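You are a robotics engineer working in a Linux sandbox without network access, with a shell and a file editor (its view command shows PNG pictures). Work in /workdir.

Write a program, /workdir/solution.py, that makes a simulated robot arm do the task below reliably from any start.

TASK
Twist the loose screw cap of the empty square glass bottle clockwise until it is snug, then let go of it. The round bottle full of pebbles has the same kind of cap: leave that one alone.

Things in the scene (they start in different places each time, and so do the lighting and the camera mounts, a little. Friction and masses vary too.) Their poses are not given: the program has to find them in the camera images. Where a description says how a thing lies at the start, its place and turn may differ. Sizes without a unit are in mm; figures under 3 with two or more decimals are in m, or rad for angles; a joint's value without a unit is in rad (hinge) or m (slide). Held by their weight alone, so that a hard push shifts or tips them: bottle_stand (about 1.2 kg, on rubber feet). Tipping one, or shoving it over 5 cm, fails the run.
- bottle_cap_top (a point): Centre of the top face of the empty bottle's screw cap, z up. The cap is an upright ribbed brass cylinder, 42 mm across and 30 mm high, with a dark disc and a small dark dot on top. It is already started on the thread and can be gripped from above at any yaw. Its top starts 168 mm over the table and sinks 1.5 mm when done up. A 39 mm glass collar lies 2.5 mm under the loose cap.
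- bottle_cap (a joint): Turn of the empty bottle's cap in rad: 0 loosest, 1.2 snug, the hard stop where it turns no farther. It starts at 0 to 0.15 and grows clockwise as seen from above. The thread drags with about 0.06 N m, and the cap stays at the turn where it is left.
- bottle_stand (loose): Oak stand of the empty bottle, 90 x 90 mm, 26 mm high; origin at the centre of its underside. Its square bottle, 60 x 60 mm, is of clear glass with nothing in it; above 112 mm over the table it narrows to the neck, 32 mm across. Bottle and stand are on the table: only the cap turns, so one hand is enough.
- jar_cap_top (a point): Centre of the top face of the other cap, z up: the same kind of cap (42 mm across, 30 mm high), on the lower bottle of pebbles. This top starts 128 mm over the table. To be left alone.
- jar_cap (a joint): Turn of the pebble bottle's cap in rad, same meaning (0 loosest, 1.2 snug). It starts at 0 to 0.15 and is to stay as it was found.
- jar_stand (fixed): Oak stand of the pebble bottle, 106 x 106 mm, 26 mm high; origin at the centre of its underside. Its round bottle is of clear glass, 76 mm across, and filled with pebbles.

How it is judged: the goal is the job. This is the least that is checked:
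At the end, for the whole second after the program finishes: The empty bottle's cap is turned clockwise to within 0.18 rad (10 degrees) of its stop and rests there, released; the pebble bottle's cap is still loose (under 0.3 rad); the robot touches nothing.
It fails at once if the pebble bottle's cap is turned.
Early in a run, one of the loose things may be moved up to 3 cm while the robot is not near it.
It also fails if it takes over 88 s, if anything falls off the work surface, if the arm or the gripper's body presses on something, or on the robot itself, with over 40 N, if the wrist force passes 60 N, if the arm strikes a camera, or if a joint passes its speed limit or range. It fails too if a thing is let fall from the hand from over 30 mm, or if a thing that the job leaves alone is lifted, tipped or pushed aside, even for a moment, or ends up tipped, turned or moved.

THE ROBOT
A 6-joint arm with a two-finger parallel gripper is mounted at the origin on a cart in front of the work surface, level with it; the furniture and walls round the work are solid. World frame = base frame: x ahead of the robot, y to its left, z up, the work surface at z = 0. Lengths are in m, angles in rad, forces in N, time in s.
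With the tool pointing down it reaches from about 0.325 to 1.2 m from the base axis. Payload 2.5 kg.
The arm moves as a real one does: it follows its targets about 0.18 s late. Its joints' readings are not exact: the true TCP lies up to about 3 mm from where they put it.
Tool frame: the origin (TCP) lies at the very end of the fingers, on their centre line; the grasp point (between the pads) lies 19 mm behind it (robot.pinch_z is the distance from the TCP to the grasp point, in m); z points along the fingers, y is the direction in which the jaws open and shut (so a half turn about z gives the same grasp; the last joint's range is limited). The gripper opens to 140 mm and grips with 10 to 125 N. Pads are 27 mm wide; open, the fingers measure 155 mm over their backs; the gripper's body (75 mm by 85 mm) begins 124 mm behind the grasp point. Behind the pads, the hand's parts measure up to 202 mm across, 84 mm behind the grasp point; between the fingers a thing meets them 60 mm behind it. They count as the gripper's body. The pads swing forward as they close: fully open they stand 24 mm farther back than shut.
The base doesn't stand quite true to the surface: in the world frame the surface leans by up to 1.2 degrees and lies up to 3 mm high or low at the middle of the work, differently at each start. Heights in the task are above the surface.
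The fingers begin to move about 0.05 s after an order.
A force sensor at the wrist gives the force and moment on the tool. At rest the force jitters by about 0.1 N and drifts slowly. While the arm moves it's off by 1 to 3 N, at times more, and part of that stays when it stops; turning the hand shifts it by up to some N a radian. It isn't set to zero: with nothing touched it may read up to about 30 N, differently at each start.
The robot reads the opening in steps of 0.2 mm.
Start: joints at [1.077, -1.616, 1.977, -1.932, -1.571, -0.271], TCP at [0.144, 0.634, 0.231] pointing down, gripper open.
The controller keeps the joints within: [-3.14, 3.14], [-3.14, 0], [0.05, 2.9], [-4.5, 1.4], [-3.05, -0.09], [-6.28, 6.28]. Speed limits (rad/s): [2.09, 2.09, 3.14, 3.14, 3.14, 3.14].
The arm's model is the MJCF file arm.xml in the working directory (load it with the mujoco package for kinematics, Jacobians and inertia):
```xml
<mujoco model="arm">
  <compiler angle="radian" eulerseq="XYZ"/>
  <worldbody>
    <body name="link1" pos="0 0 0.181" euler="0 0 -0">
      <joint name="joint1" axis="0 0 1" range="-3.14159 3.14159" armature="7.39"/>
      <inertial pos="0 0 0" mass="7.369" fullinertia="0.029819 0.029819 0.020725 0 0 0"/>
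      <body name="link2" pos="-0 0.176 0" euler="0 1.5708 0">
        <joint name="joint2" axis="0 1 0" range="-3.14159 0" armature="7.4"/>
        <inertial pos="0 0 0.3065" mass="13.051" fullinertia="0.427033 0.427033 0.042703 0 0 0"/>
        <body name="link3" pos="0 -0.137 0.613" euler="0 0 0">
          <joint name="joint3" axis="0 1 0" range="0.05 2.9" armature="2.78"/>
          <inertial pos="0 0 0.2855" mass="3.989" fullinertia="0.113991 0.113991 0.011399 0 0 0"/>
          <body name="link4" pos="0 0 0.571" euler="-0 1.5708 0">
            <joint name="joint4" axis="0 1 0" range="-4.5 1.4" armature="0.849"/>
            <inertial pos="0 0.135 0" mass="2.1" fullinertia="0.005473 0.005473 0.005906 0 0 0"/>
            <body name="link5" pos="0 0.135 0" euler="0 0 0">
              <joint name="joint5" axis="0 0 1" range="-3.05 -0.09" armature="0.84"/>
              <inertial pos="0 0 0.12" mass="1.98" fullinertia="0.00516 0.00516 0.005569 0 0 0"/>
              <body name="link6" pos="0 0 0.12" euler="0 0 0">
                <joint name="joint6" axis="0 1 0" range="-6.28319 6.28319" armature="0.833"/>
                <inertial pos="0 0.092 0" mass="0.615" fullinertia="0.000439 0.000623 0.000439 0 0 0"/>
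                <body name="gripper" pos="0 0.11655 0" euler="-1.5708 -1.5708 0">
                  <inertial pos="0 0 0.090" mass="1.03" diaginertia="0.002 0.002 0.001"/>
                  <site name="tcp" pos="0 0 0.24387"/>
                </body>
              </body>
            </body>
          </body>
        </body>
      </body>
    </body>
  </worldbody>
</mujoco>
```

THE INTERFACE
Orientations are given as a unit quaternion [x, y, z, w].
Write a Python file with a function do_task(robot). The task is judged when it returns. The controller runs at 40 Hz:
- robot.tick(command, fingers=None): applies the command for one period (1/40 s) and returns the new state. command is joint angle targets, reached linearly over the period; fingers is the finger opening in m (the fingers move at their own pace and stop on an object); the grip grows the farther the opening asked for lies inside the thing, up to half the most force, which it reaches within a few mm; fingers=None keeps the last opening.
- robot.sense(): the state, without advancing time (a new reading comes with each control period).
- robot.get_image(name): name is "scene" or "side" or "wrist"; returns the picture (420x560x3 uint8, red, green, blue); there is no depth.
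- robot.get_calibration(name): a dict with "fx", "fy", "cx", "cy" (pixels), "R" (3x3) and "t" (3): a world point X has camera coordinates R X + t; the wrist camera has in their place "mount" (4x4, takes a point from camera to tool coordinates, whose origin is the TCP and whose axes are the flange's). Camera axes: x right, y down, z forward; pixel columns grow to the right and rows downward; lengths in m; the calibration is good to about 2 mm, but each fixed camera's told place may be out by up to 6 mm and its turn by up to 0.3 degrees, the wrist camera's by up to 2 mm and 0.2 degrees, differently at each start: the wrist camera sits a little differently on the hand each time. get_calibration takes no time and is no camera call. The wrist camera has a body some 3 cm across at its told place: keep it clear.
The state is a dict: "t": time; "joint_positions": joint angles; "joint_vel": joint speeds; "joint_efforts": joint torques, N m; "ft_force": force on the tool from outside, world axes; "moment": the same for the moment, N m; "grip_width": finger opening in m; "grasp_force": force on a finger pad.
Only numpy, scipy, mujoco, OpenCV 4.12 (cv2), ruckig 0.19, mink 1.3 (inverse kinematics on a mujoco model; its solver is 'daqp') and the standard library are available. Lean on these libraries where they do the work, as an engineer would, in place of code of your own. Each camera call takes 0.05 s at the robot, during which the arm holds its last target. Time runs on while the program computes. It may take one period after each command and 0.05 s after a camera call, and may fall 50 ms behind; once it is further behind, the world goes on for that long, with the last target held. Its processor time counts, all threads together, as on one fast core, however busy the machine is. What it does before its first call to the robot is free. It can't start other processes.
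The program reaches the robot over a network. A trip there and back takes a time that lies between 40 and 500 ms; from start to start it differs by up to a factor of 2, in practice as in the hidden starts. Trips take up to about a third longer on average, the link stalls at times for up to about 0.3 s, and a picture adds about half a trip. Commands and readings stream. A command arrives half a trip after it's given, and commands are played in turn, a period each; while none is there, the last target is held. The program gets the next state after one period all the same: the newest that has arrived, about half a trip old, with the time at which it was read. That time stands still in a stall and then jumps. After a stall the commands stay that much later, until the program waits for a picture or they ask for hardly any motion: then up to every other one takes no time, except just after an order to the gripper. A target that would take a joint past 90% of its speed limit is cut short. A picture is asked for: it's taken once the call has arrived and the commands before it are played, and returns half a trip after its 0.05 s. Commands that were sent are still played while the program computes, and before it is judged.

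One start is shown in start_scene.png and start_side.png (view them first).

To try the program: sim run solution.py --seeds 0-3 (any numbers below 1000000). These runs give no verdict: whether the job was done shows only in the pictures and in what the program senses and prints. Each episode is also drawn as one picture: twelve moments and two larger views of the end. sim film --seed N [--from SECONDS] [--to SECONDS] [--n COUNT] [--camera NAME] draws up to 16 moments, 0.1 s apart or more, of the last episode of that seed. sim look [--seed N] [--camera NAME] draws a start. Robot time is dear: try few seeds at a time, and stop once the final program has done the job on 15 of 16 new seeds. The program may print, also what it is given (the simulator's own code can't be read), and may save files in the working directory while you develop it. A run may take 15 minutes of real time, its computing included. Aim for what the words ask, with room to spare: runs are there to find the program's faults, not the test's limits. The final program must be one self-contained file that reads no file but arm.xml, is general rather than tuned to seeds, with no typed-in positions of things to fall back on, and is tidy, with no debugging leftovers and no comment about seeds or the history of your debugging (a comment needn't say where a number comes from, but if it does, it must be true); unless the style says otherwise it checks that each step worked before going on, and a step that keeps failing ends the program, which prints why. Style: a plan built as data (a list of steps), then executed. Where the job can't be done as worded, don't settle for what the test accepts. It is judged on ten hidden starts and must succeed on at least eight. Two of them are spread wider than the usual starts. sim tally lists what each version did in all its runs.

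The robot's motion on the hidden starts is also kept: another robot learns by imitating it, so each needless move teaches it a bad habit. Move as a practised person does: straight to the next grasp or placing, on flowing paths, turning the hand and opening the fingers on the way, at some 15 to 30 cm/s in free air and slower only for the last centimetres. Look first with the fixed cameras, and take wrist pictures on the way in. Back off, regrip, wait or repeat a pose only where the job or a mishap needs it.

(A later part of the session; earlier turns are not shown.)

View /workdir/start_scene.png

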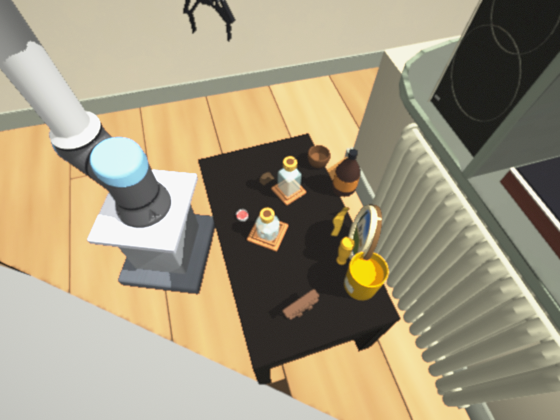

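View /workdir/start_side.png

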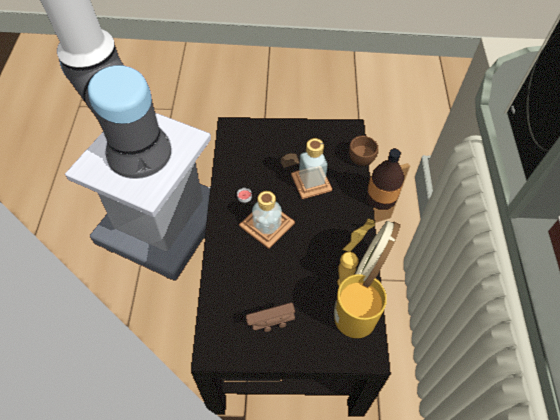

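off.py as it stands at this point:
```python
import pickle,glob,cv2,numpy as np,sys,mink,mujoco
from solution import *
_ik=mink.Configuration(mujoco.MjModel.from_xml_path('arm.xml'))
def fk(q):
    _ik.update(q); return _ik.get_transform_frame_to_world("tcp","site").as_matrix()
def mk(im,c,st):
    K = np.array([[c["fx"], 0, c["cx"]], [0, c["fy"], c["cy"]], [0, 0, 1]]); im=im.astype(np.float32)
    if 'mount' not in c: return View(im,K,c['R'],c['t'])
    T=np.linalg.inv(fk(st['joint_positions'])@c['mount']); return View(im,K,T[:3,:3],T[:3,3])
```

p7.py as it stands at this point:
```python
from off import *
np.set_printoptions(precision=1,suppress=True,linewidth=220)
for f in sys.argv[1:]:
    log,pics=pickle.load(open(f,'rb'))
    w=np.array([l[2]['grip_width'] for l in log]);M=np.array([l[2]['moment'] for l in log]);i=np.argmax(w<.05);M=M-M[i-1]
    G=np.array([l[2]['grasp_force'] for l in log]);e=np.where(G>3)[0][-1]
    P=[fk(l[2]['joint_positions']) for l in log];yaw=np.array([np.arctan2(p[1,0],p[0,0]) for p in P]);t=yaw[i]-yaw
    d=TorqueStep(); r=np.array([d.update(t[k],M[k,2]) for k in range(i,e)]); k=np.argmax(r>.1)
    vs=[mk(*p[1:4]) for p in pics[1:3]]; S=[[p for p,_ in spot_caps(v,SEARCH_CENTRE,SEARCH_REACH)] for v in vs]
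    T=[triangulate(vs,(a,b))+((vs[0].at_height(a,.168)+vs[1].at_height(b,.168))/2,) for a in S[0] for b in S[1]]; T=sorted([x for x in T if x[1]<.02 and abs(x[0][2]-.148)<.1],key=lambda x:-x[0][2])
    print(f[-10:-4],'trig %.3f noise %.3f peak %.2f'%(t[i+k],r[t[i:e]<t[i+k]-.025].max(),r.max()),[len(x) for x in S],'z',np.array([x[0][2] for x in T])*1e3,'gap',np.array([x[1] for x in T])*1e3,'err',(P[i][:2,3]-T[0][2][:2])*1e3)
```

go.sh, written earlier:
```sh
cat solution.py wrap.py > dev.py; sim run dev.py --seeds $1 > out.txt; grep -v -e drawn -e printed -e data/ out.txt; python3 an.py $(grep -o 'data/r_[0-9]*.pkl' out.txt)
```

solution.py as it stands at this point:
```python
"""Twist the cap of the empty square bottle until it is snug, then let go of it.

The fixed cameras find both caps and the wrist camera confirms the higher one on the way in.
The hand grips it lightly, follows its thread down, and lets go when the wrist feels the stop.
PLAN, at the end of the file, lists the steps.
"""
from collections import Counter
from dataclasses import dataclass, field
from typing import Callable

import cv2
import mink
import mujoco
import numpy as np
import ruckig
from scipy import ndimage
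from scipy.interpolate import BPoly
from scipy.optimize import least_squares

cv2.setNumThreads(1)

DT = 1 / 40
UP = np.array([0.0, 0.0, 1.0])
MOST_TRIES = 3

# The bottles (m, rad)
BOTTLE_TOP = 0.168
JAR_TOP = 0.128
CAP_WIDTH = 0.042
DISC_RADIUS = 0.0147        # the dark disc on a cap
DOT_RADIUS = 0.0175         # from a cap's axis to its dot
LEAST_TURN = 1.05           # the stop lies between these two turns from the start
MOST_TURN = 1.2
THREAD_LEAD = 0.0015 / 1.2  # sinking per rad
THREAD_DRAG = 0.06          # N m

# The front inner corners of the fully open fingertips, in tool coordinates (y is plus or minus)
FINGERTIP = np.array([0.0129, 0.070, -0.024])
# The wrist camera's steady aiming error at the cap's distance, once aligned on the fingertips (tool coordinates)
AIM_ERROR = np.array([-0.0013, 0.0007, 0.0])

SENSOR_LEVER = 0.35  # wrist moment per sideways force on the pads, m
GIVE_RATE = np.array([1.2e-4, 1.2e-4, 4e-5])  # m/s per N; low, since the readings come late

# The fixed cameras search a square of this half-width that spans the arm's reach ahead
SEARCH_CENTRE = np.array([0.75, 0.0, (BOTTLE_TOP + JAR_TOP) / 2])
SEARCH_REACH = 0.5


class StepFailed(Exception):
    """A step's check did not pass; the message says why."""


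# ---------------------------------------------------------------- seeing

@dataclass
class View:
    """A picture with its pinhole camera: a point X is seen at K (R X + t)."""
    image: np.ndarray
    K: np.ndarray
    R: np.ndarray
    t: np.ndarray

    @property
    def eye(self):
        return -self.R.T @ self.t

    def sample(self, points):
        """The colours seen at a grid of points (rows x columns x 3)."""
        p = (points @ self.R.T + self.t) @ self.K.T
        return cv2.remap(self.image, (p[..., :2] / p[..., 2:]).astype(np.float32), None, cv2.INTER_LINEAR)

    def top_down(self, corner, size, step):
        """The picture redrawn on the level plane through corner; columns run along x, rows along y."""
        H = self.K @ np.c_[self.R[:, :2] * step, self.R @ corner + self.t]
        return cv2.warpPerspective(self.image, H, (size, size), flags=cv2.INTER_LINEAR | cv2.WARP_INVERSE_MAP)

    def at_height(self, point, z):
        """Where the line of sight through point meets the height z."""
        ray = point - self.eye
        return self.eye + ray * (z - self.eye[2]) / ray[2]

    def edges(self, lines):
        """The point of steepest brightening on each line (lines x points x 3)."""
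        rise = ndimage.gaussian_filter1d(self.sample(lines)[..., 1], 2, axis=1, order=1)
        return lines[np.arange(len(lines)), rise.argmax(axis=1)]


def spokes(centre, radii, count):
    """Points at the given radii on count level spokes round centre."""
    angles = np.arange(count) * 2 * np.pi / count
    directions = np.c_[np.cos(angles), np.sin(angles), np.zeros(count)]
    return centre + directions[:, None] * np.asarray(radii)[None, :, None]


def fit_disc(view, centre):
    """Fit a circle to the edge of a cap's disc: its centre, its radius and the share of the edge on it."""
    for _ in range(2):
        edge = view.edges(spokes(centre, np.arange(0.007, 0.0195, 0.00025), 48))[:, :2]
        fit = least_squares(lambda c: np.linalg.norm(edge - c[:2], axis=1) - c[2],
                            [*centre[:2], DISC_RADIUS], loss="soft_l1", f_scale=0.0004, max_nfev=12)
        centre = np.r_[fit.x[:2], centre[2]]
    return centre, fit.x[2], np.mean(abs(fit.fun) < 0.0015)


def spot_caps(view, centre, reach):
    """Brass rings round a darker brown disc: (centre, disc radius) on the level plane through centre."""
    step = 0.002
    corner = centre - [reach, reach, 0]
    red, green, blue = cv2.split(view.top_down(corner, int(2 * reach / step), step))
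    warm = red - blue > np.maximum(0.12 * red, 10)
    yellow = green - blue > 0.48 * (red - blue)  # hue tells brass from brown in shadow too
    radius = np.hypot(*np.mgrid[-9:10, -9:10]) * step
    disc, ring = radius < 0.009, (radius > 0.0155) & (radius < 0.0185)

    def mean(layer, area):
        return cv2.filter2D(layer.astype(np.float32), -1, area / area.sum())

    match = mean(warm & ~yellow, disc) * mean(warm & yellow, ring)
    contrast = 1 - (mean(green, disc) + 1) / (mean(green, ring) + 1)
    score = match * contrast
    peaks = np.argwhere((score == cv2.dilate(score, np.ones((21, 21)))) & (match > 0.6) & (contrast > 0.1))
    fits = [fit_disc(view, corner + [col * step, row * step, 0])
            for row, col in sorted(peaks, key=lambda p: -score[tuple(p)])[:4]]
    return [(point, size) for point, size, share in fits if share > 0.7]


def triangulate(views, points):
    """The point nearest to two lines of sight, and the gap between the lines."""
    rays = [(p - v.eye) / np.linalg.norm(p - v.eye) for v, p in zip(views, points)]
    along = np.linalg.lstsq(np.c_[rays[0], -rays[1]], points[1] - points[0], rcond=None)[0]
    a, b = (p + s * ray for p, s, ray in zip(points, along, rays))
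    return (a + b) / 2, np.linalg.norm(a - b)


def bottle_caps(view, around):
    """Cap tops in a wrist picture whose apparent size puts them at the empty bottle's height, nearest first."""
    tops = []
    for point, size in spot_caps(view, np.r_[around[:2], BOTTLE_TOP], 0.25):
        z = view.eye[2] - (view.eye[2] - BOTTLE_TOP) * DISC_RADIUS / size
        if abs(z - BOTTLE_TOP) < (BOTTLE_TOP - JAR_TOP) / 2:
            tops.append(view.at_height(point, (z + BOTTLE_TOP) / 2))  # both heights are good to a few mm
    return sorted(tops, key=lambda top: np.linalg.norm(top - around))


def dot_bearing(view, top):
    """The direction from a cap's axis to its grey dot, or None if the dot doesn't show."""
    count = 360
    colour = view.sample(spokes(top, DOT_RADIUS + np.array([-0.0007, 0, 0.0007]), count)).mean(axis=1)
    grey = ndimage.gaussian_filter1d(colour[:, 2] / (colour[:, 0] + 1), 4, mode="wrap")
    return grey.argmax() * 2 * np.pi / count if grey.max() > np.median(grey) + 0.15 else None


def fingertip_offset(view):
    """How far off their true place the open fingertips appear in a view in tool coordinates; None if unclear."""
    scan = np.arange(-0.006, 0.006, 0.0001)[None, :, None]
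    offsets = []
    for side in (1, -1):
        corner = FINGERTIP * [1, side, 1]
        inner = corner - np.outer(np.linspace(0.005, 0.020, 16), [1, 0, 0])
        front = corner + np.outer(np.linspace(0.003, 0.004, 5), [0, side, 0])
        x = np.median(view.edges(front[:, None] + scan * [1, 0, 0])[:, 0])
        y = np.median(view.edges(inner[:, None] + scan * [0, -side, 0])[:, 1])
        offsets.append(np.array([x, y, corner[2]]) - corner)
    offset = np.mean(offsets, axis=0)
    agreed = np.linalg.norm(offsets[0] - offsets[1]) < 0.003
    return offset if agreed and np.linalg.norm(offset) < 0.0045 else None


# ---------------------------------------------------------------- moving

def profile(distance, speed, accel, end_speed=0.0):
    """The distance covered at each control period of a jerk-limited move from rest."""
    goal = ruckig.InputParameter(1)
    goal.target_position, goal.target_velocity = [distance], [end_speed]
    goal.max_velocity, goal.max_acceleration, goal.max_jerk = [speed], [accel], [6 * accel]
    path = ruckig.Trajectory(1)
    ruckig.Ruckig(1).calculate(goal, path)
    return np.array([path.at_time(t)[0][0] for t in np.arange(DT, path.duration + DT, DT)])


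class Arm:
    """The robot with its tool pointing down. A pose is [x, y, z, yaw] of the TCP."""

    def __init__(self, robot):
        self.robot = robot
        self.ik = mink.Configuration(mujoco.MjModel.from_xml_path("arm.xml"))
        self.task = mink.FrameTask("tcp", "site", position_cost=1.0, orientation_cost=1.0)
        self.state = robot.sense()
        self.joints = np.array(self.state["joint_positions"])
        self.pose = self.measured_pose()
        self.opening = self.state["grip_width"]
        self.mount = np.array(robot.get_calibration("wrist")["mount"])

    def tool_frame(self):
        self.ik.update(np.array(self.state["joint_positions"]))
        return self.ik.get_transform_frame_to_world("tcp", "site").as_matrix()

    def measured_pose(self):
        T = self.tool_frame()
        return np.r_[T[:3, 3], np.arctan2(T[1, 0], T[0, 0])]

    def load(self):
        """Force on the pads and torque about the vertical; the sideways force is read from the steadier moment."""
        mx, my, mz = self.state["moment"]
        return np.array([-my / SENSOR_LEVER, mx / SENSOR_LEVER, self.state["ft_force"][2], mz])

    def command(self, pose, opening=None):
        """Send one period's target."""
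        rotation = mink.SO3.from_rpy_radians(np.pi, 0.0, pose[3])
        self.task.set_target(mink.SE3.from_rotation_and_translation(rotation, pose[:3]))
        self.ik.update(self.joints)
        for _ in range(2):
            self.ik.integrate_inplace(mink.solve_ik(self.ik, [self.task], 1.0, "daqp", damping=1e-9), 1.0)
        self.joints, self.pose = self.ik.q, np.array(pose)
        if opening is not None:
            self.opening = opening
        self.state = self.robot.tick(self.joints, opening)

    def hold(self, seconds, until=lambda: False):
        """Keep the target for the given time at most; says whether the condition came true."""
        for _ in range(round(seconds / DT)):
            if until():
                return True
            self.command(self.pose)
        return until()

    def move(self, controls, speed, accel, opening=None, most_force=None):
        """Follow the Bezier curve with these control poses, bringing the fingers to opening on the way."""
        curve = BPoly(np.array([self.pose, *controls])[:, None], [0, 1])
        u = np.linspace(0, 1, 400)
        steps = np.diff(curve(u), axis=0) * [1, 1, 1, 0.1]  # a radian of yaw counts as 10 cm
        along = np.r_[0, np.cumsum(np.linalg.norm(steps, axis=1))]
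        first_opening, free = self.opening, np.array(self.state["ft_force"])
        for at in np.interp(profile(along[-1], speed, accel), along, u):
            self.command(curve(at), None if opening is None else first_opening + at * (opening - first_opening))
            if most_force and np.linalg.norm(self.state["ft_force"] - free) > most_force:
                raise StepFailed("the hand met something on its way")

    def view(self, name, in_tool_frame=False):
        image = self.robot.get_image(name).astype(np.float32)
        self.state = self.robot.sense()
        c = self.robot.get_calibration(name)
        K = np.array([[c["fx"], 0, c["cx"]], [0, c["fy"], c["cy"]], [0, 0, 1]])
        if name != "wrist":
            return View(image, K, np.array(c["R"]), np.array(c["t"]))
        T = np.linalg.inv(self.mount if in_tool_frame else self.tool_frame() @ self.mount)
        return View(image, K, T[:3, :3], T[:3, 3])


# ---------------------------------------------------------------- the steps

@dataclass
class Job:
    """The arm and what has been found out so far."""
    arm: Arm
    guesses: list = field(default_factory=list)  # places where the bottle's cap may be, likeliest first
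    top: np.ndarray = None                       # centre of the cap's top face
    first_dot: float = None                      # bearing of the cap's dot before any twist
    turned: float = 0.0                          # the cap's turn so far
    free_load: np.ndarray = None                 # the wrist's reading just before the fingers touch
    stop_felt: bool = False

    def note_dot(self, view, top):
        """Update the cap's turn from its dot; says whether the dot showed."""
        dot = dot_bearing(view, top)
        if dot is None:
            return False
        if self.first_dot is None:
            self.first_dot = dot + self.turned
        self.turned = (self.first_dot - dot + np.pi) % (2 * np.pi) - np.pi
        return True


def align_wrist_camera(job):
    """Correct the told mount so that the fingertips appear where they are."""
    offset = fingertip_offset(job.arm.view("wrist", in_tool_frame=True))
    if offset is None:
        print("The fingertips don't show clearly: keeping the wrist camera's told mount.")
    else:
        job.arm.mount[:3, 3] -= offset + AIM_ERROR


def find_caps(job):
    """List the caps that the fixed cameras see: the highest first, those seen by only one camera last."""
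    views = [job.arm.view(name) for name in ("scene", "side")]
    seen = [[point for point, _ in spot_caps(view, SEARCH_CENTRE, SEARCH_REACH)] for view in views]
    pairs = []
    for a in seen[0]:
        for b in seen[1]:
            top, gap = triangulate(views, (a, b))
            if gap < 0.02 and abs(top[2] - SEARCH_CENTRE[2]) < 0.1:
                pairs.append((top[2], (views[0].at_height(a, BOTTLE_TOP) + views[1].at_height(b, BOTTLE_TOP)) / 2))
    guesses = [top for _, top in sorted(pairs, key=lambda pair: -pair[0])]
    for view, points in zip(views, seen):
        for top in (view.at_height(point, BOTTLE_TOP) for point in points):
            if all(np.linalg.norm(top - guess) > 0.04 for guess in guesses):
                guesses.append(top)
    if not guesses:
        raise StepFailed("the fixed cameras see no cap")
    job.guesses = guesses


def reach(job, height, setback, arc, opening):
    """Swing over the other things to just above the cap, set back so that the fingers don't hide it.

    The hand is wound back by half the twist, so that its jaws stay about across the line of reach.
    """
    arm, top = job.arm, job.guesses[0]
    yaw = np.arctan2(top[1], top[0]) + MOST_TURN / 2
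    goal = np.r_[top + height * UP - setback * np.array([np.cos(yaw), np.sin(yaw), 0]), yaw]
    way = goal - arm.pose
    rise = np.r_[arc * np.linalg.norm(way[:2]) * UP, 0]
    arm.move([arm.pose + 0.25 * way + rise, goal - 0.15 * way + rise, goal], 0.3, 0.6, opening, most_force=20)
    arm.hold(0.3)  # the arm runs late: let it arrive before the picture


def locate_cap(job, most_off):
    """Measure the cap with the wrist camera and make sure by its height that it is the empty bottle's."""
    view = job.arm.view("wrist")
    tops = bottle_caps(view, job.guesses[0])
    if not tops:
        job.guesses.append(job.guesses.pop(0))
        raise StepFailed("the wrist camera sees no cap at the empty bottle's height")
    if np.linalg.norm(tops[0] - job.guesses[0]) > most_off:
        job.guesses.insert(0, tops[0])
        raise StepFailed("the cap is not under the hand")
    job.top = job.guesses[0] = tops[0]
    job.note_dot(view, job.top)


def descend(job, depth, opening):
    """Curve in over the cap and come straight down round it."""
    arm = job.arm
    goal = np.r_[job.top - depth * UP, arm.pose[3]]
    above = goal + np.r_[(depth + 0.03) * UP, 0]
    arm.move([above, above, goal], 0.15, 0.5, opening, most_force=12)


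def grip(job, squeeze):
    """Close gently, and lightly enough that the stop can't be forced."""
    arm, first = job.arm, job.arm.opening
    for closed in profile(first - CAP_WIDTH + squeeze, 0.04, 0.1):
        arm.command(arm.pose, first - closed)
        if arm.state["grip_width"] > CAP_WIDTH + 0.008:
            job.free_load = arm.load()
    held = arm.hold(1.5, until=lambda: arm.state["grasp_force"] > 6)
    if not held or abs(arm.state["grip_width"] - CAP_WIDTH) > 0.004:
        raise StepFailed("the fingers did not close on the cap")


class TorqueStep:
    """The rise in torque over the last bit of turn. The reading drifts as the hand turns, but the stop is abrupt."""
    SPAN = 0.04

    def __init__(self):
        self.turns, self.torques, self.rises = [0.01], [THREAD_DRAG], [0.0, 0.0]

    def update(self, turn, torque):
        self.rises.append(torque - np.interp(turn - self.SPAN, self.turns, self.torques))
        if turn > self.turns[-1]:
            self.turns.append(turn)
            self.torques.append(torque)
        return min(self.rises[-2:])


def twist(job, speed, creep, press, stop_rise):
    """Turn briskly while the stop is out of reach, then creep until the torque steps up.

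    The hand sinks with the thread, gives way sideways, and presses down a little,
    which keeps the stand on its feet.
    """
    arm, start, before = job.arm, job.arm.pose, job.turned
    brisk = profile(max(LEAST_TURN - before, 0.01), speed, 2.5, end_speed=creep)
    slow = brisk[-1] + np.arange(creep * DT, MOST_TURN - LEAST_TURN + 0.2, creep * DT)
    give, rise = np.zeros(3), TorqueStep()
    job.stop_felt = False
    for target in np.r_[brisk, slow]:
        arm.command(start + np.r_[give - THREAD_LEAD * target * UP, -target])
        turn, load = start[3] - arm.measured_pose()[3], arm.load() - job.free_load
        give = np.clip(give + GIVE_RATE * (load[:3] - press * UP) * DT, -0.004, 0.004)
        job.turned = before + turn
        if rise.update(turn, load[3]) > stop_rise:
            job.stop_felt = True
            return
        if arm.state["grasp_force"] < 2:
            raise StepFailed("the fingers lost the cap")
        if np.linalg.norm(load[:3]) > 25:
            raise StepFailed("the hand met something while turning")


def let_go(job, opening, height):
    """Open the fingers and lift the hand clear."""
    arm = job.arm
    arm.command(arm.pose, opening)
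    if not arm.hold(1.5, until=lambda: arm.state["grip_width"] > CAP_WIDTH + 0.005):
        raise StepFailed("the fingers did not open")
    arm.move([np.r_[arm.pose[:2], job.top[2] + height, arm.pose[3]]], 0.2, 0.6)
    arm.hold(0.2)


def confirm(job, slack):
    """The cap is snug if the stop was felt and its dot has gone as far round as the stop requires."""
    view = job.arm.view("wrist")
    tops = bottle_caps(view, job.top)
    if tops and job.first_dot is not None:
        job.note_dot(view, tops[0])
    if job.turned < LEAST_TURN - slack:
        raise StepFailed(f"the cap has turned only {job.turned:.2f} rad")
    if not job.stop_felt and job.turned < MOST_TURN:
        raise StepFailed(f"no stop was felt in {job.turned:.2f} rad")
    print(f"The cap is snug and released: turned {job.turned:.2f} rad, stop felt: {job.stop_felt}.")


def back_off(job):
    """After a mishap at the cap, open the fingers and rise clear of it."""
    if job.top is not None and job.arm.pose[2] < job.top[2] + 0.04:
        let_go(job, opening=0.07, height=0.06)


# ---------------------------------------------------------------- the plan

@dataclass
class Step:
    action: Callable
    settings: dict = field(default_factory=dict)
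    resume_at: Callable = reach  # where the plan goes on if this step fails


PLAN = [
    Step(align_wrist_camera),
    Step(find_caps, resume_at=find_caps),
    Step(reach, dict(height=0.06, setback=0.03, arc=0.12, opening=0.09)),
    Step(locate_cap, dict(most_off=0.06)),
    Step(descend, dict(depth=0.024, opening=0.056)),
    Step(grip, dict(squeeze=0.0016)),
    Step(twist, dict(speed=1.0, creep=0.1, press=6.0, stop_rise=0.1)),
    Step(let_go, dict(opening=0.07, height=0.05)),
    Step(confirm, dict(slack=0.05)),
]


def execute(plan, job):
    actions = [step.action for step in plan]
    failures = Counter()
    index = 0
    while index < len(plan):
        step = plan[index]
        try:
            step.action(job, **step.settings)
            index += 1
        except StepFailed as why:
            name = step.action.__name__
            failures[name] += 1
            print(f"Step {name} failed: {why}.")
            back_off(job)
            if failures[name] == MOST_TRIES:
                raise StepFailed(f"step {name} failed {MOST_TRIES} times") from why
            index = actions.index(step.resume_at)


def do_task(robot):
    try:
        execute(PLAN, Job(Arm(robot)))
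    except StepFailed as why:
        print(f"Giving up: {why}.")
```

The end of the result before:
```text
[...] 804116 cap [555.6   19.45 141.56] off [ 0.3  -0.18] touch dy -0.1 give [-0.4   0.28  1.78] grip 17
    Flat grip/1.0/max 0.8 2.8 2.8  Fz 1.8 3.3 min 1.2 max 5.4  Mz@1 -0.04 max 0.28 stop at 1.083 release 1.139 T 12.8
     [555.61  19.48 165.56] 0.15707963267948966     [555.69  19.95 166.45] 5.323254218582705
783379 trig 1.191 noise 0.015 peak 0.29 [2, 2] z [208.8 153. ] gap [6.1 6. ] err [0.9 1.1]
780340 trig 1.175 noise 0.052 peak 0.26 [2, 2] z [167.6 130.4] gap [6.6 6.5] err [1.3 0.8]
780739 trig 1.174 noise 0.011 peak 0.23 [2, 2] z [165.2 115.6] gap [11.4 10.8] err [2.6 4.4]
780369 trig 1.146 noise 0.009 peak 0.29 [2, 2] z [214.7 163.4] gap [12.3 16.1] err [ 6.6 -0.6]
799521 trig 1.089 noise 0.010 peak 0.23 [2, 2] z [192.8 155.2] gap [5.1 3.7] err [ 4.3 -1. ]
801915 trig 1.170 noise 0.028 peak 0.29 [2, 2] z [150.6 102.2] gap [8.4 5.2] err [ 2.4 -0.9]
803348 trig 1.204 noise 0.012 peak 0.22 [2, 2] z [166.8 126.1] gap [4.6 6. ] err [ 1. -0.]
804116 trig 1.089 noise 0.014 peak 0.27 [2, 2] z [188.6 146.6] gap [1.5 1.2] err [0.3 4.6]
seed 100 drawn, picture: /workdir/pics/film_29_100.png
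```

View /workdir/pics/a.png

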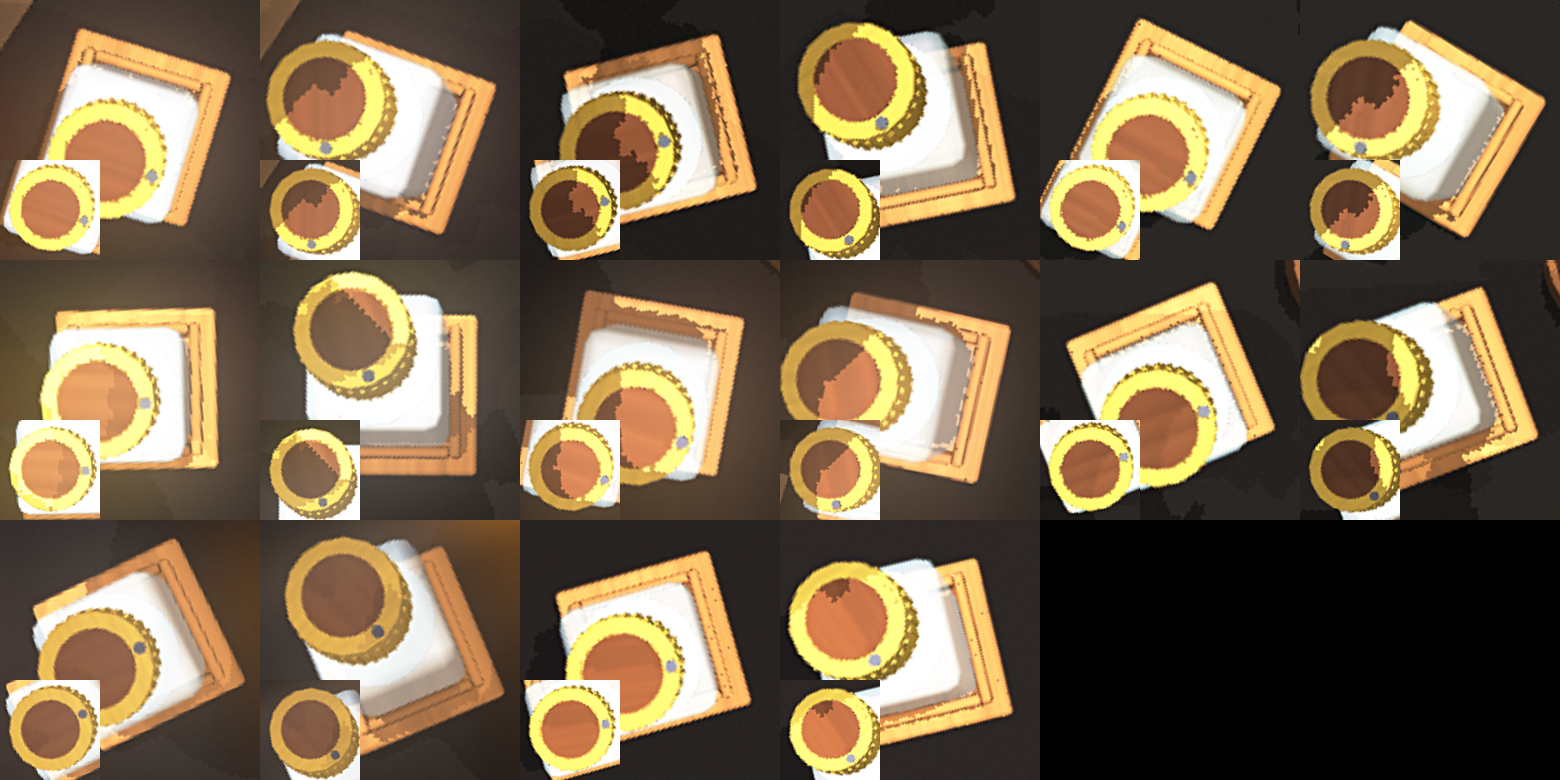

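```bash
cd /workdir; cat > p9.py <<'E'
from off import *
np.set_printoptions(precision=2,suppress=True,linewidth=220)
src=open('solution.py').read()
fs=sorted(glob.glob('data/r_*'))[4:]
D=[]
for f in fs:
    log,pics=pickle.load(open(f,'rb'));w=np.array([l[2]['grip_width'] for l in log]);i=np.argmax(w<.05);top=fk(log[i][2]['joint_positions'])[:3,3]+[0,0,.024]
    out=[]
    for p in (pics[1],pics[2],pics[3] if len(pics)==5 else pics[4],pics[-1]):
        v=mk(*p[1:4]);D.append((p[0],v,top))
        c,r=min(spot_caps(v,top,.06),key=lambda x:np.linalg.norm(x[0]-top))
        a=v.sample(spokes(c,[.003,.007,.0175],48));h=(a[...,1]-a[...,2])/(a[...,0]-a[...,2])
        out.append('%.2f/%.2f s%.2f'%(np.percentile(h[:,:2],75),np.percentile(h[:,2],25),fit_disc(v,c)[2]))
    print(f[-10:-4],out)
for nm,fn in [('x1.25',lambda x:x*1.25),('x1.5',lambda x:x*1.5),('x.5',lambda x:x*.5),('warm',lambda x:x*[1.08,1,.9]),('cool',lambda x:x*[.92,1,1.1]),('veil',lambda x:x+[40,35,20])]:
    miss={}
    for n,v,top in D:
        u=View(fn(v.image).clip(0,255).astype(np.float32),v.K,v.R,v.t)
        if not any(np.linalg.norm(c-top)<.025 for c,r in spot_caps(u,top,.06)): miss[n]=miss.get(n,0)+1
    print(nm,miss,len(fs))
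E
python3 p9.py
```

```text
489428 ['0.40/0.94 s0.96', '0.39/0.89 s0.96', '0.36/0.99 s1.00', '0.36/0.63 s0.98']
489499 ['0.41/0.82 s0.98', '0.40/0.78 s0.96', '0.37/0.99 s1.00', '0.37/0.68 s1.00']
489799 ['0.39/0.81 s0.94', '0.39/0.71 s0.96', '0.37/0.65 s1.00', '0.36/0.65 s1.00']
491889 ['0.40/0.73 s1.00', '0.39/0.66 s0.98', '0.36/0.87 s1.00', '0.36/0.86 s0.98']
513884 ['0.37/0.80 s0.88', '0.38/0.78 s0.96', '0.37/1.00 s1.00', '0.34/0.69 s1.00']
574049 ['0.39/0.97 s1.00', '0.39/0.95 s0.98', '0.37/0.85 s1.00', '0.38/0.69 s1.00']
574236 ['0.41/0.82 s0.96', '0.41/0.75 s1.00', '0.40/0.99 s1.00', '0.40/0.97 s1.00']
574474 ['0.39/0.93 s0.98', '0.41/0.81 s0.88', '0.36/0.72 s1.00', '0.34/0.67 s0.90']
576316 ['0.37/0.74 s0.92', '0.39/0.71 s0.98', '0.34/0.99 s1.00', '0.33/0.64 s1.00']
596948 ['0.37/0.77 s0.96', '0.37/0.72 s0.92', '0.34/0.70 s1.00', '0.34/0.68 s1.00']
597070 ['0.35/0.91 s0.98', '0.37/0.74 s0.98', '0.42/1.00 s1.00', '0.38/0.73 s1.00']
719914 ['0.41/0.66 s0.85', '0.42/0.70 s0.96', '0.37/0.98 s1.00', '0.37/0.95 s1.00']
744180 ['0.42/0.93 s1.00', '0.42/0.83 s0.98', '0.38/0.69 s1.00', '0.38/0.65 s1.00']
780340 ['0.35/0.81 s0.96', '0.37/0.73 s1.00', '0.34/0.67 s0.98', '0.34/0.67 s1.00']
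780369 ['0.40/1.01 s1.00', '0.40/0.97 s0.98', '0.46/1.00 s1.00', '0.47/0.70 s1.00']
780739 ['0.37/0.85 s0.92', '0.39/0.76 s0.96', '0.36/0.99 s1.00', '0.35/0.67 s1.00']
783379 ['0.35/0.94 s1.00', '0.36/0.86 s0.98', '0.37/0.99 s1.00', '0.36/0.66 s1.00']
799521 ['0.36/0.81 s0.88', '0.36/0.74 s0.90', '0.37/0.66 s1.00', '0.39/0.66 s1.00']
801915 ['0.39/0.83 s0.88', '0.38/0.79 s0.96', '0.35/0.99 s1.00', '0.35/0.70 s0.96']
803348 ['0.39/0.84 s0.98', '0.41/0.72 s1.00', '0.35/0.70 s1.00', '0.37/0.63 s1.00']
804116 ['0.37/0.83 s1.00', '0.38/0.76 s0.98', '0.35/0.99 s1.00', '0.36/0.82 s1.00']
x1.25 {'wrist': 2} 21
x1.5 {'side': 2, 'scene': 4, 'wrist': 10} 21
x.5 {} 21
warm {} 21
cool {'wrist': 1} 21
veil {'wrist': 3, 'scene': 1, 'side': 2} 21
```

```bash
cd /workdir; python3 - <<'E'
s=open('solution.py').read()
s=s.replace('''    yellow = green - blue > 0.48 * (red - blue)  # hue tells brass from brown in shadow too
''','''    hue = (green - blue) / np.maximum(red - blue, 1)  # lower for brown than for brass, in shadow too
''').replace('''    match = mean(warm & ~yellow, disc) * mean(warm & yellow, ring)
''','''    match = np.max([mean(warm & (hue < split), disc) * mean(warm & (hue >= split), ring)
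                    for split in (0.48, 0.6, 0.8)], axis=0)  # glare raises both hues
''').replace("gap < 0.02 and","gap < 0.03 and")
open('solution.py','w').write(s)
E
cat >> p9.py <<'E'
import collections,time
C=collections.Counter();t=time.time()
for n,v,top in D:
    if n=='wrist':
        b=bottle_caps(v,top);C[n,len(b),np.linalg.norm(b[0]-top)<.005]+=1
    else: C[n,len(spot_caps(v,SEARCH_CENTRE,SEARCH_REACH))]+=1
print(C,(time.time()-t)/len(D))
E
python3 p9.py | tail -7; sed -i 's/x\[1\]<.02/x[1]<.03/' p7.py;  python3 p7.py $(ls data/r_*|tail -22) | cut -c40-
```

```text
x1.25 {} 21
x1.5 {'side': 1, 'wrist': 2} 21
x.5 {} 21
warm {} 21
cool {} 21
veil {} 21
Counter({('wrist', 1, np.True_): 42, ('side', 2): 21, ('scene', 2): 19, ('scene', 3): 2}) 0.07600121271042597
 [2, 2] z [170.6 131.5] gap [2.4 2.4] err [-1.5  0.7]
 [2, 2] z [146.2  93.3] gap [1.5 0.2] err [  0.6 -10.5]
 [2, 2] z [180.4 133. ] gap [2.5 1.5] err [ 3.7 -9.7]
 [2, 2] z [147.7 104.4] gap [0.4 1.4] err [-1.9  1.4]
 [2, 2] z [170.6 131.5] gap [2.4 2.4] err [-1.7  1.1]
 [2, 2] z [161.7 113.5] gap [3.7 2.5] err [ 5.7 -4. ]
0 [2, 2] z [185.  147.8] gap [1.4 2.8] err [2.3 0.7]
 [2, 2] z [144.9 108.9] gap [1.3 2.6] err [-1.7 -6.8]
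 [2, 2] z [175.1 143.8] gap [0.4 0.3] err [ 4.5 -4.8]
 [2, 2] z [194.2 153. ] gap [2.4 5.7] err [-2.1  5.2]
 [3, 2] z [194.6 147.7] gap [2.4 1.5] err [  1.9 -11.7]
 [2, 2] z [171.  137.9] gap [2.2 2.8] err [ 5.5 -5.8]
 [2, 2] z [125.2  84.5] gap [2.7 4. ] err [3.7 5.6]
 [2, 2] z [202.9 171.8] gap [3.  3.9] err [ 2.7 -1.1]
 [2, 2] z [167.6 130.4] gap [6.6 6.5] err [1.3 0.8]
 [2, 2] z [214.7 163.7] gap [12.3 16.1] err [ 6.6 -0.6]
 [2, 2] z [165.2 115.6] gap [11.4 10.8] err [2.6 4.4]
 [2, 2] z [208.8 153. ] gap [6.1 6. ] err [0.9 1.1]
 [2, 2] z [192.8 155.2] gap [5.1 3.7] err [ 4.3 -1. ]
 [3, 2] z [150.6 102.2] gap [8.4 5.2] err [ 2.4 -0.9]
 [2, 2] z [166.8 126.1] gap [4.6 6. ] err [ 1. -0.]
 [2, 2] z [188.6 146.6] gap [1.5 1.2] err [0.3 4.6]
```

```bash
cd /workdir; sim run solution.py --seeds 2000-2007 | grep -v printed
```

```text
seed 2000: ran (17.03 s, 0.23 s of it while the program computed)
  peaks (forces smoothed over 0.04 s; joint_speed as a share of its limit): {'wrist_N': 6.28, 'joint_speed': 0.4}
    The cap is snug and released: turned 1.24 rad, stop felt: True.
seed 2001: ran (15.05 s, 0.29 s of it while the program computed)
  peaks (forces smoothed over 0.04 s; joint_speed as a share of its limit): {'wrist_N': 5.05, 'joint_speed': 0.46}
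    The cap is snug and released: turned 1.15 rad, stop felt: True.
seed 2002: ran (14.32 s, 0.24 s of it while the program computed)
  peaks (forces smoothed over 0.04 s; joint_speed as a share of its limit): {'wrist_N': 4.97, 'joint_speed': 0.33}
    The cap is snug and released: turned 1.19 rad, stop felt: True.
seed 2003: ran (15.59 s, 0.28 s of it while the program computed)
  peaks (forces smoothed over 0.04 s; joint_speed as a share of its limit): {'wrist_N': 4.91, 'joint_speed': 0.37}
    The cap is snug and released: turned 1.12 rad, stop felt: True.
seed 2004: ran (15.41 s, 0.19 s of it while the program computed)
  peaks (forces smoothed over 0.04 s; joint_speed as a share of its limit): {'wrist_N': 4.81, 'joint_speed': 0.35}
    The cap is snug and released: turned 1.19 rad, stop felt: True.
seed 2005: ran (15.26 s, 0.2 s of it while the program computed)
  peaks (forces smoothed over 0.04 s; joint_speed as a share of its limit): {'wrist_N': 7.12, 'joint_speed': 0.32}
    The cap is snug and released: turned 1.19 rad, stop felt: True.
seed 2006: ran (13.28 s, 0.21 s of it while the program computed)
  peaks (forces smoothed over 0.04 s; joint_speed as a share of its limit): {'wrist_N': 5.3, 'joint_speed': 0.32}
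    The cap is snug and released: turned 1.12 rad, stop felt: True.
seed 2007: ran (16.09 s, 0.23 s of it while the program computed)
  peaks (forces smoothed over 0.04 s; joint_speed as a share of its limit): {'wrist_N': 6.02, 'joint_speed': 0.42}
    The cap is snug and released: turned 1.20 rad, stop felt: True.
seed 2000 drawn, picture: /workdir/pics/film_37_2000.png
seed 2001 drawn, picture: /workdir/pics/film_37_2001.png
seed 2002 drawn, picture: /workdir/pics/film_37_2002.png
seed 2003 drawn, picture: /workdir/pics/film_37_2003.png
seed 2004 drawn, picture: /workdir/pics/film_37_2004.png
seed 2005 drawn, picture: /workdir/pics/film_37_2005.png
seed 2006 drawn, picture: /workdir/pics/film_37_2006.png
seed 2007 drawn, picture: /workdir/pics/film_37_2007.png
8 run
```

```bash
cd /workdir; sim run solution.py --seeds 2008-2015 | grep -v -e printed -e drawn; python3 - <<'E'
import cv2,glob,numpy as np
fs=sorted(glob.glob('pics/film_*_20??.png'),key=lambda f:f[-8:])
t=[cv2.resize(cv2.imread(f)[675:,:600],(400,300),interpolation=cv2.INTER_AREA) for f in fs]
cv2.imwrite('pics/a.png',np.vstack([np.hstack(t[i:i+4]) for i in range(0,16,4)]))
E
```

View /workdir/pics/a.png

View /workdir/pics/film_37_2000.png

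```text
seed 2008: ran (15.98 s, 0.28 s of it while the program computed)
  peaks (forces smoothed over 0.04 s; joint_speed as a share of its limit): {'wrist_N': 6.0, 'joint_speed': 0.37}
    The cap is snug and released: turned 1.17 rad, stop felt: True.
seed 2009: ran (14.35 s, 0.23 s of it while the program computed)
  peaks (forces smoothed over 0.04 s; joint_speed as a share of its limit): {'wrist_N': 5.62, 'joint_speed': 0.33}
    The cap is snug and released: turned 1.24 rad, stop felt: True.
seed 2010: ran (14.82 s, 0.28 s of it while the program computed)
  peaks (forces smoothed over 0.04 s; joint_speed as a share of its limit): {'wrist_N': 5.53, 'joint_speed': 0.32}
    The cap is snug and released: turned 1.20 rad, stop felt: True.
seed 2011: ran (15.08 s, 0.28 s of it while the program computed)
  peaks (forces smoothed over 0.04 s; joint_speed as a share of its limit): {'wrist_N': 4.84, 'joint_speed': 0.34}
    The cap is snug and released: turned 1.17 rad, stop felt: True.
seed 2012: ran (13.92 s, 0.25 s of it while the program computed)
  peaks (forces smoothed over 0.04 s; joint_speed as a share of its limit): {'wrist_N': 5.4, 'joint_speed': 0.32}
    The cap is snug and released: turned 1.13 rad, stop felt: True.
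seed 2013: ran (15.27 s, 0.22 s of it while the program computed)
  peaks (forces smoothed over 0.04 s; joint_speed as a share of its limit): {'wrist_N': 5.62, 'joint_speed': 0.35}
    The cap is snug and released: turned 1.17 rad, stop felt: True.
seed 2014: ran (14.53 s, 0.29 s of it while the program computed)
  peaks (forces smoothed over 0.04 s; joint_speed as a share of its limit): {'wrist_N': 6.97, 'joint_speed': 0.32}
    The cap is snug and released: turned 1.12 rad, stop felt: True.
seed 2015: ran (14.01 s, 0.28 s of it while the program computed)
  peaks (forces smoothed over 0.04 s; joint_speed as a share of its limit): {'wrist_N': 4.76, 'joint_speed': 0.46}
    The cap is snug and released: turned 1.10 rad, stop felt: True.
8 run
```

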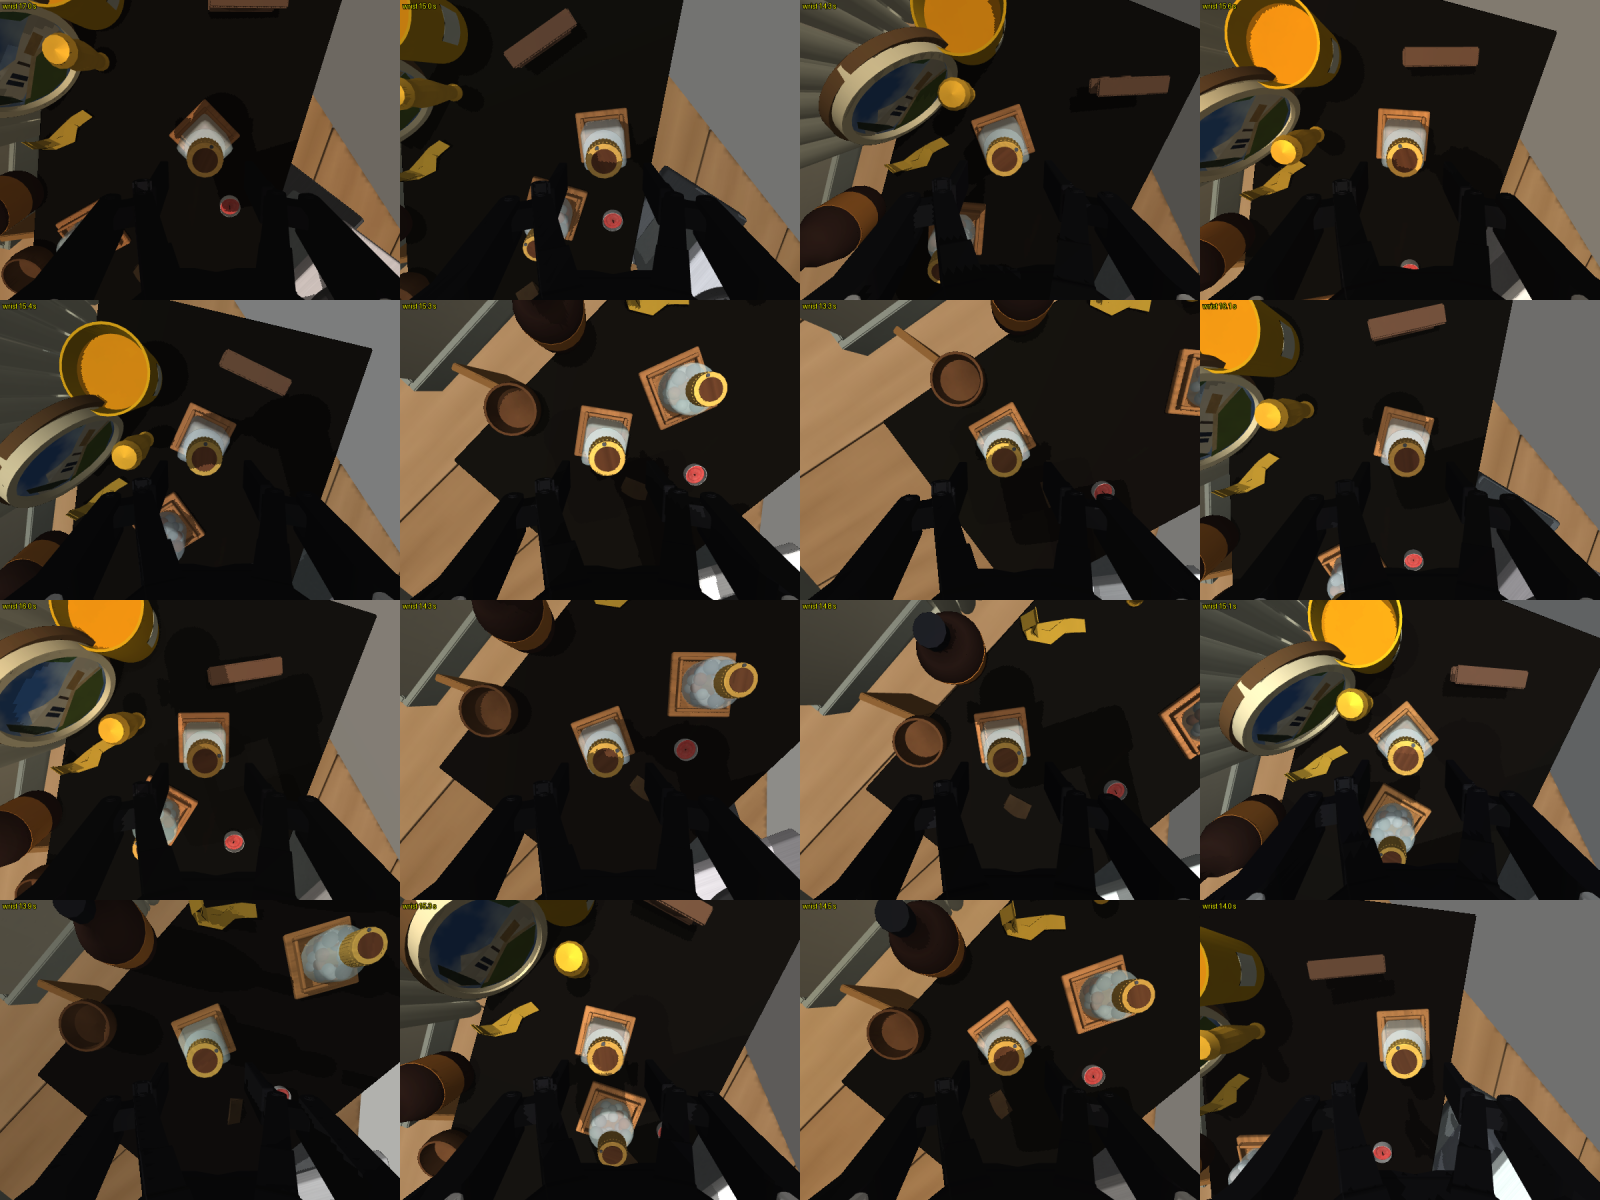

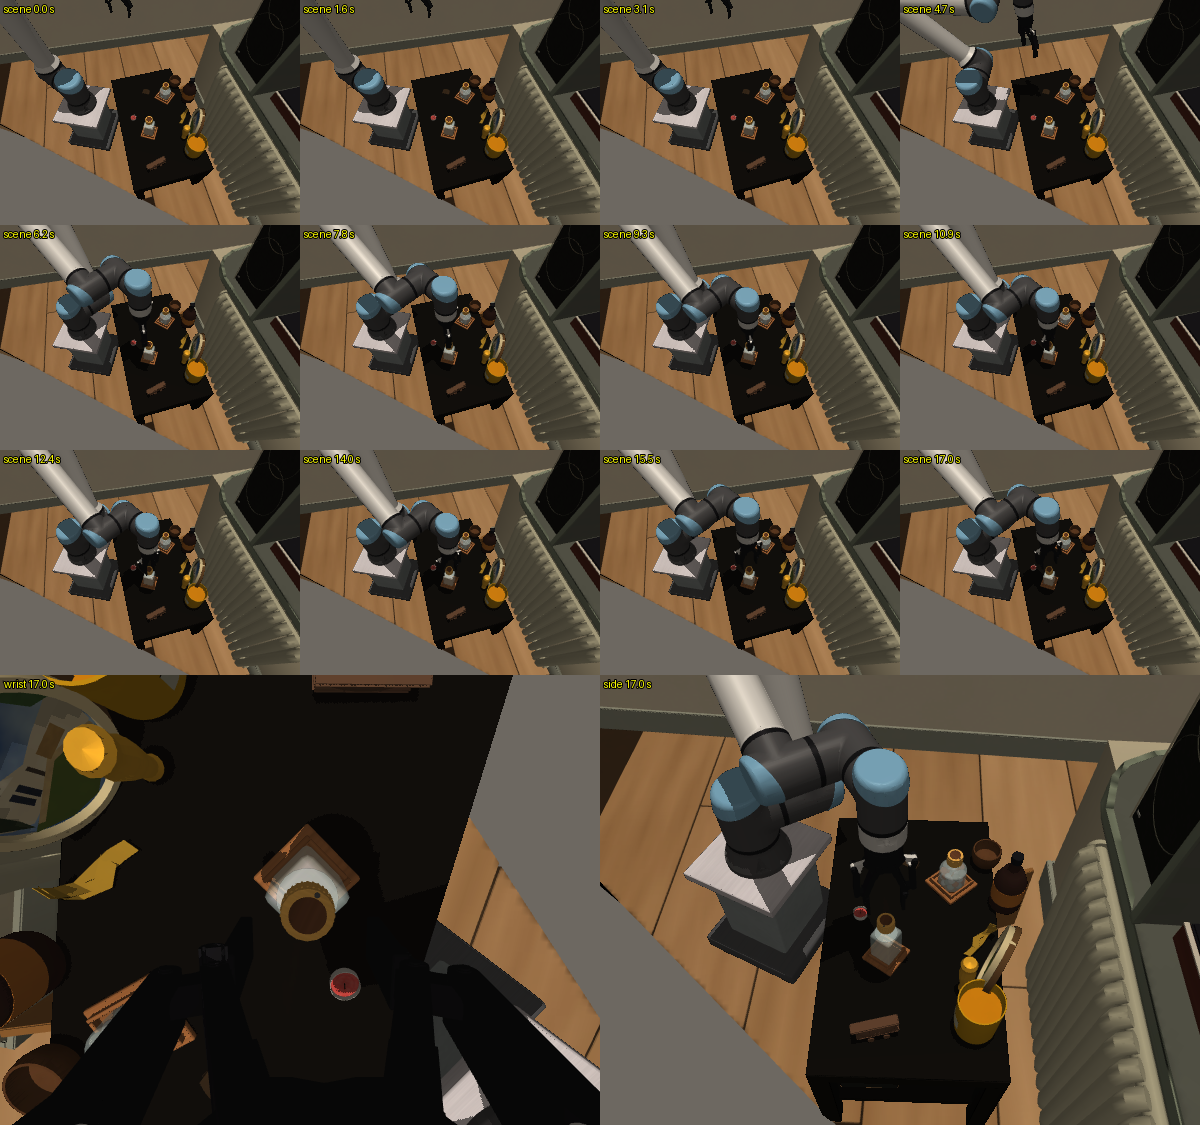

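```bash
cd /workdir; sim tally | tail -15; grep -n '#' solution.py; sed -n '/^PLAN = /,$p' solution.py; mkdir -p dev && mv p[0-9].py f[12].py an.py tr.py v.py off.py cap.py wrap.py dev.py go.sh out.txt data dev/; ls
```

```text
version 1, cap.py: 4 runs, on seeds 0-3; peak wrist force 0 N, highest fall 0 mm, largest shift of a thing to be left alone 0 mm
version 2, dev.py: 2 runs, on seeds 1-2; peak wrist force 1 N, highest fall 0 mm, largest shift of a thing to be left alone 0 mm
version 3, dev.py: 1 runs, on seeds 1; peak wrist force 9 N, highest fall 0 mm, largest shift of a thing to be left alone 0 mm
version 4, dev.py: 1 runs, on seeds 1; peak wrist force 12 N, highest fall 0 mm, largest shift of a thing to be left alone 0 mm
version 5, dev.py: 5 runs, on seeds 0-4; peak wrist force 11 N, highest fall 0 mm, largest shift of a thing to be left alone 0 mm
version 6, dev.py: 6 runs, on seeds 5-10; peak wrist force 6 N, highest fall 0 mm, largest shift of a thing to be left alone 0 mm
version 7, f1.py: 1 runs, on seeds 11; peak wrist force 6 N, highest fall 0 mm, largest shift of a thing to be left alone 0 mm
version 8, f2.py: 1 runs, on seeds 12; peak wrist force 6 N, highest fall 0 mm, largest shift of a thing to be left alone 0 mm
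version 9, dev.py: 8 runs, on seeds 100-107; peak wrist force 7 N, highest fall 0 mm, largest shift of a thing to be left alone 0 mm
version 10, solution.py as it stands: 16 runs, on seeds 2000-2015; peak wrist force 7 N, highest fall 0 mm, largest shift of a thing to be left alone 0 mm
26:# The bottles (m, rad)
30:DISC_RADIUS = 0.0147        # the dark disc on a cap
31:DOT_RADIUS = 0.0175         # from a cap's axis to its dot
32:LEAST_TURN = 1.05           # the stop lies between these two turns from the start
34:THREAD_LEAD = 0.0015 / 1.2  # sinking per rad
35:THREAD_DRAG = 0.06          # N m
37:# The front inner corners of the fully open fingertips, in tool coordinates (y is plus or minus)
39:# The wrist camera's steady aiming error at the cap's distance, once aligned on the fingertips (tool coordinates)
42:SENSOR_LEVER = 0.35  # wrist moment per sideways force on the pads, m
43:GIVE_RATE = np.array([1.2e-4, 1.2e-4, 4e-5])  # m/s per N; low, since the readings come late
45:# The fixed cameras search a square of this half-width that spans the arm's reach ahead
54:# ---------------------------------------------------------------- seeing
112:    hue = (green - blue) / np.maximum(red - blue, 1)  # lower for brown than for brass, in shadow too
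120:                    for split in (0.48, 0.6, 0.8)], axis=0)  # glare raises both hues
143:            tops.append(view.at_height(point, (z + BOTTLE_TOP) / 2))  # both heights are good to a few mm
171:# ---------------------------------------------------------------- moving
233:        steps = np.diff(curve(u), axis=0) * [1, 1, 1, 0.1]  # a radian of yaw counts as 10 cm
252:# ---------------------------------------------------------------- the steps
258:    guesses: list = field(default_factory=list)  # places where the bottle's cap may be, likeliest first
259:    top: np.ndarray = None                       # centre of the cap's top face
260:    first_dot: float = None                      # bearing of the cap's dot before any twist
261:    turned: float = 0.0                          # the cap's turn so far
262:    free_load: np.ndarray = None                 # the wrist's reading just before the fingers touch
316:    arm.hold(0.3)  # the arm runs late: let it arrive before the picture
422:# ---------------------------------------------------------------- the plan
428:    resume_at: Callable = reach  # where the plan goes on if this step fails
PLAN = [
    Step(align_wrist_camera),
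    Step(find_caps, resume_at=find_caps),
    Step(reach, dict(height=0.06, setback=0.03, arc=0.12, opening=0.09)),
    Step(locate_cap, dict(most_off=0.06)),
    Step(descend, dict(depth=0.024, opening=0.056)),
    Step(grip, dict(squeeze=0.0016)),
    Step(twist, dict(speed=1.0, creep=0.1, press=6.0, stop_rise=0.1)),
    Step(let_go, dict(opening=0.07, height=0.05)),
    Step(confirm, dict(slack=0.05)),
]


def execute(plan, job):
    actions = [step.action for step in plan]
    failures = Counter()
    index = 0
    while index < len(plan):
        step = plan[index]
        try:
            step.action(job, **step.settings)
            index += 1
        except StepFailed as why:
            name = step.action.__name__
            failures[name] += 1
            print(f"Step {name} failed: {why}.")
            back_off(job)
            if failures[name] == MOST_TRIES:
                raise StepFailed(f"step {name} failed {MOST_TRIES} times") from why
            index = actions.index(step.resume_at)


def do_task(robot):
    try:
        execute(PLAN, Job(Arm(robot)))
    except StepFailed as why:
        print(f"Giving up: {why}.")
arm.xml
dev
pics
solution.py
start_scene.png
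start_side.png
```

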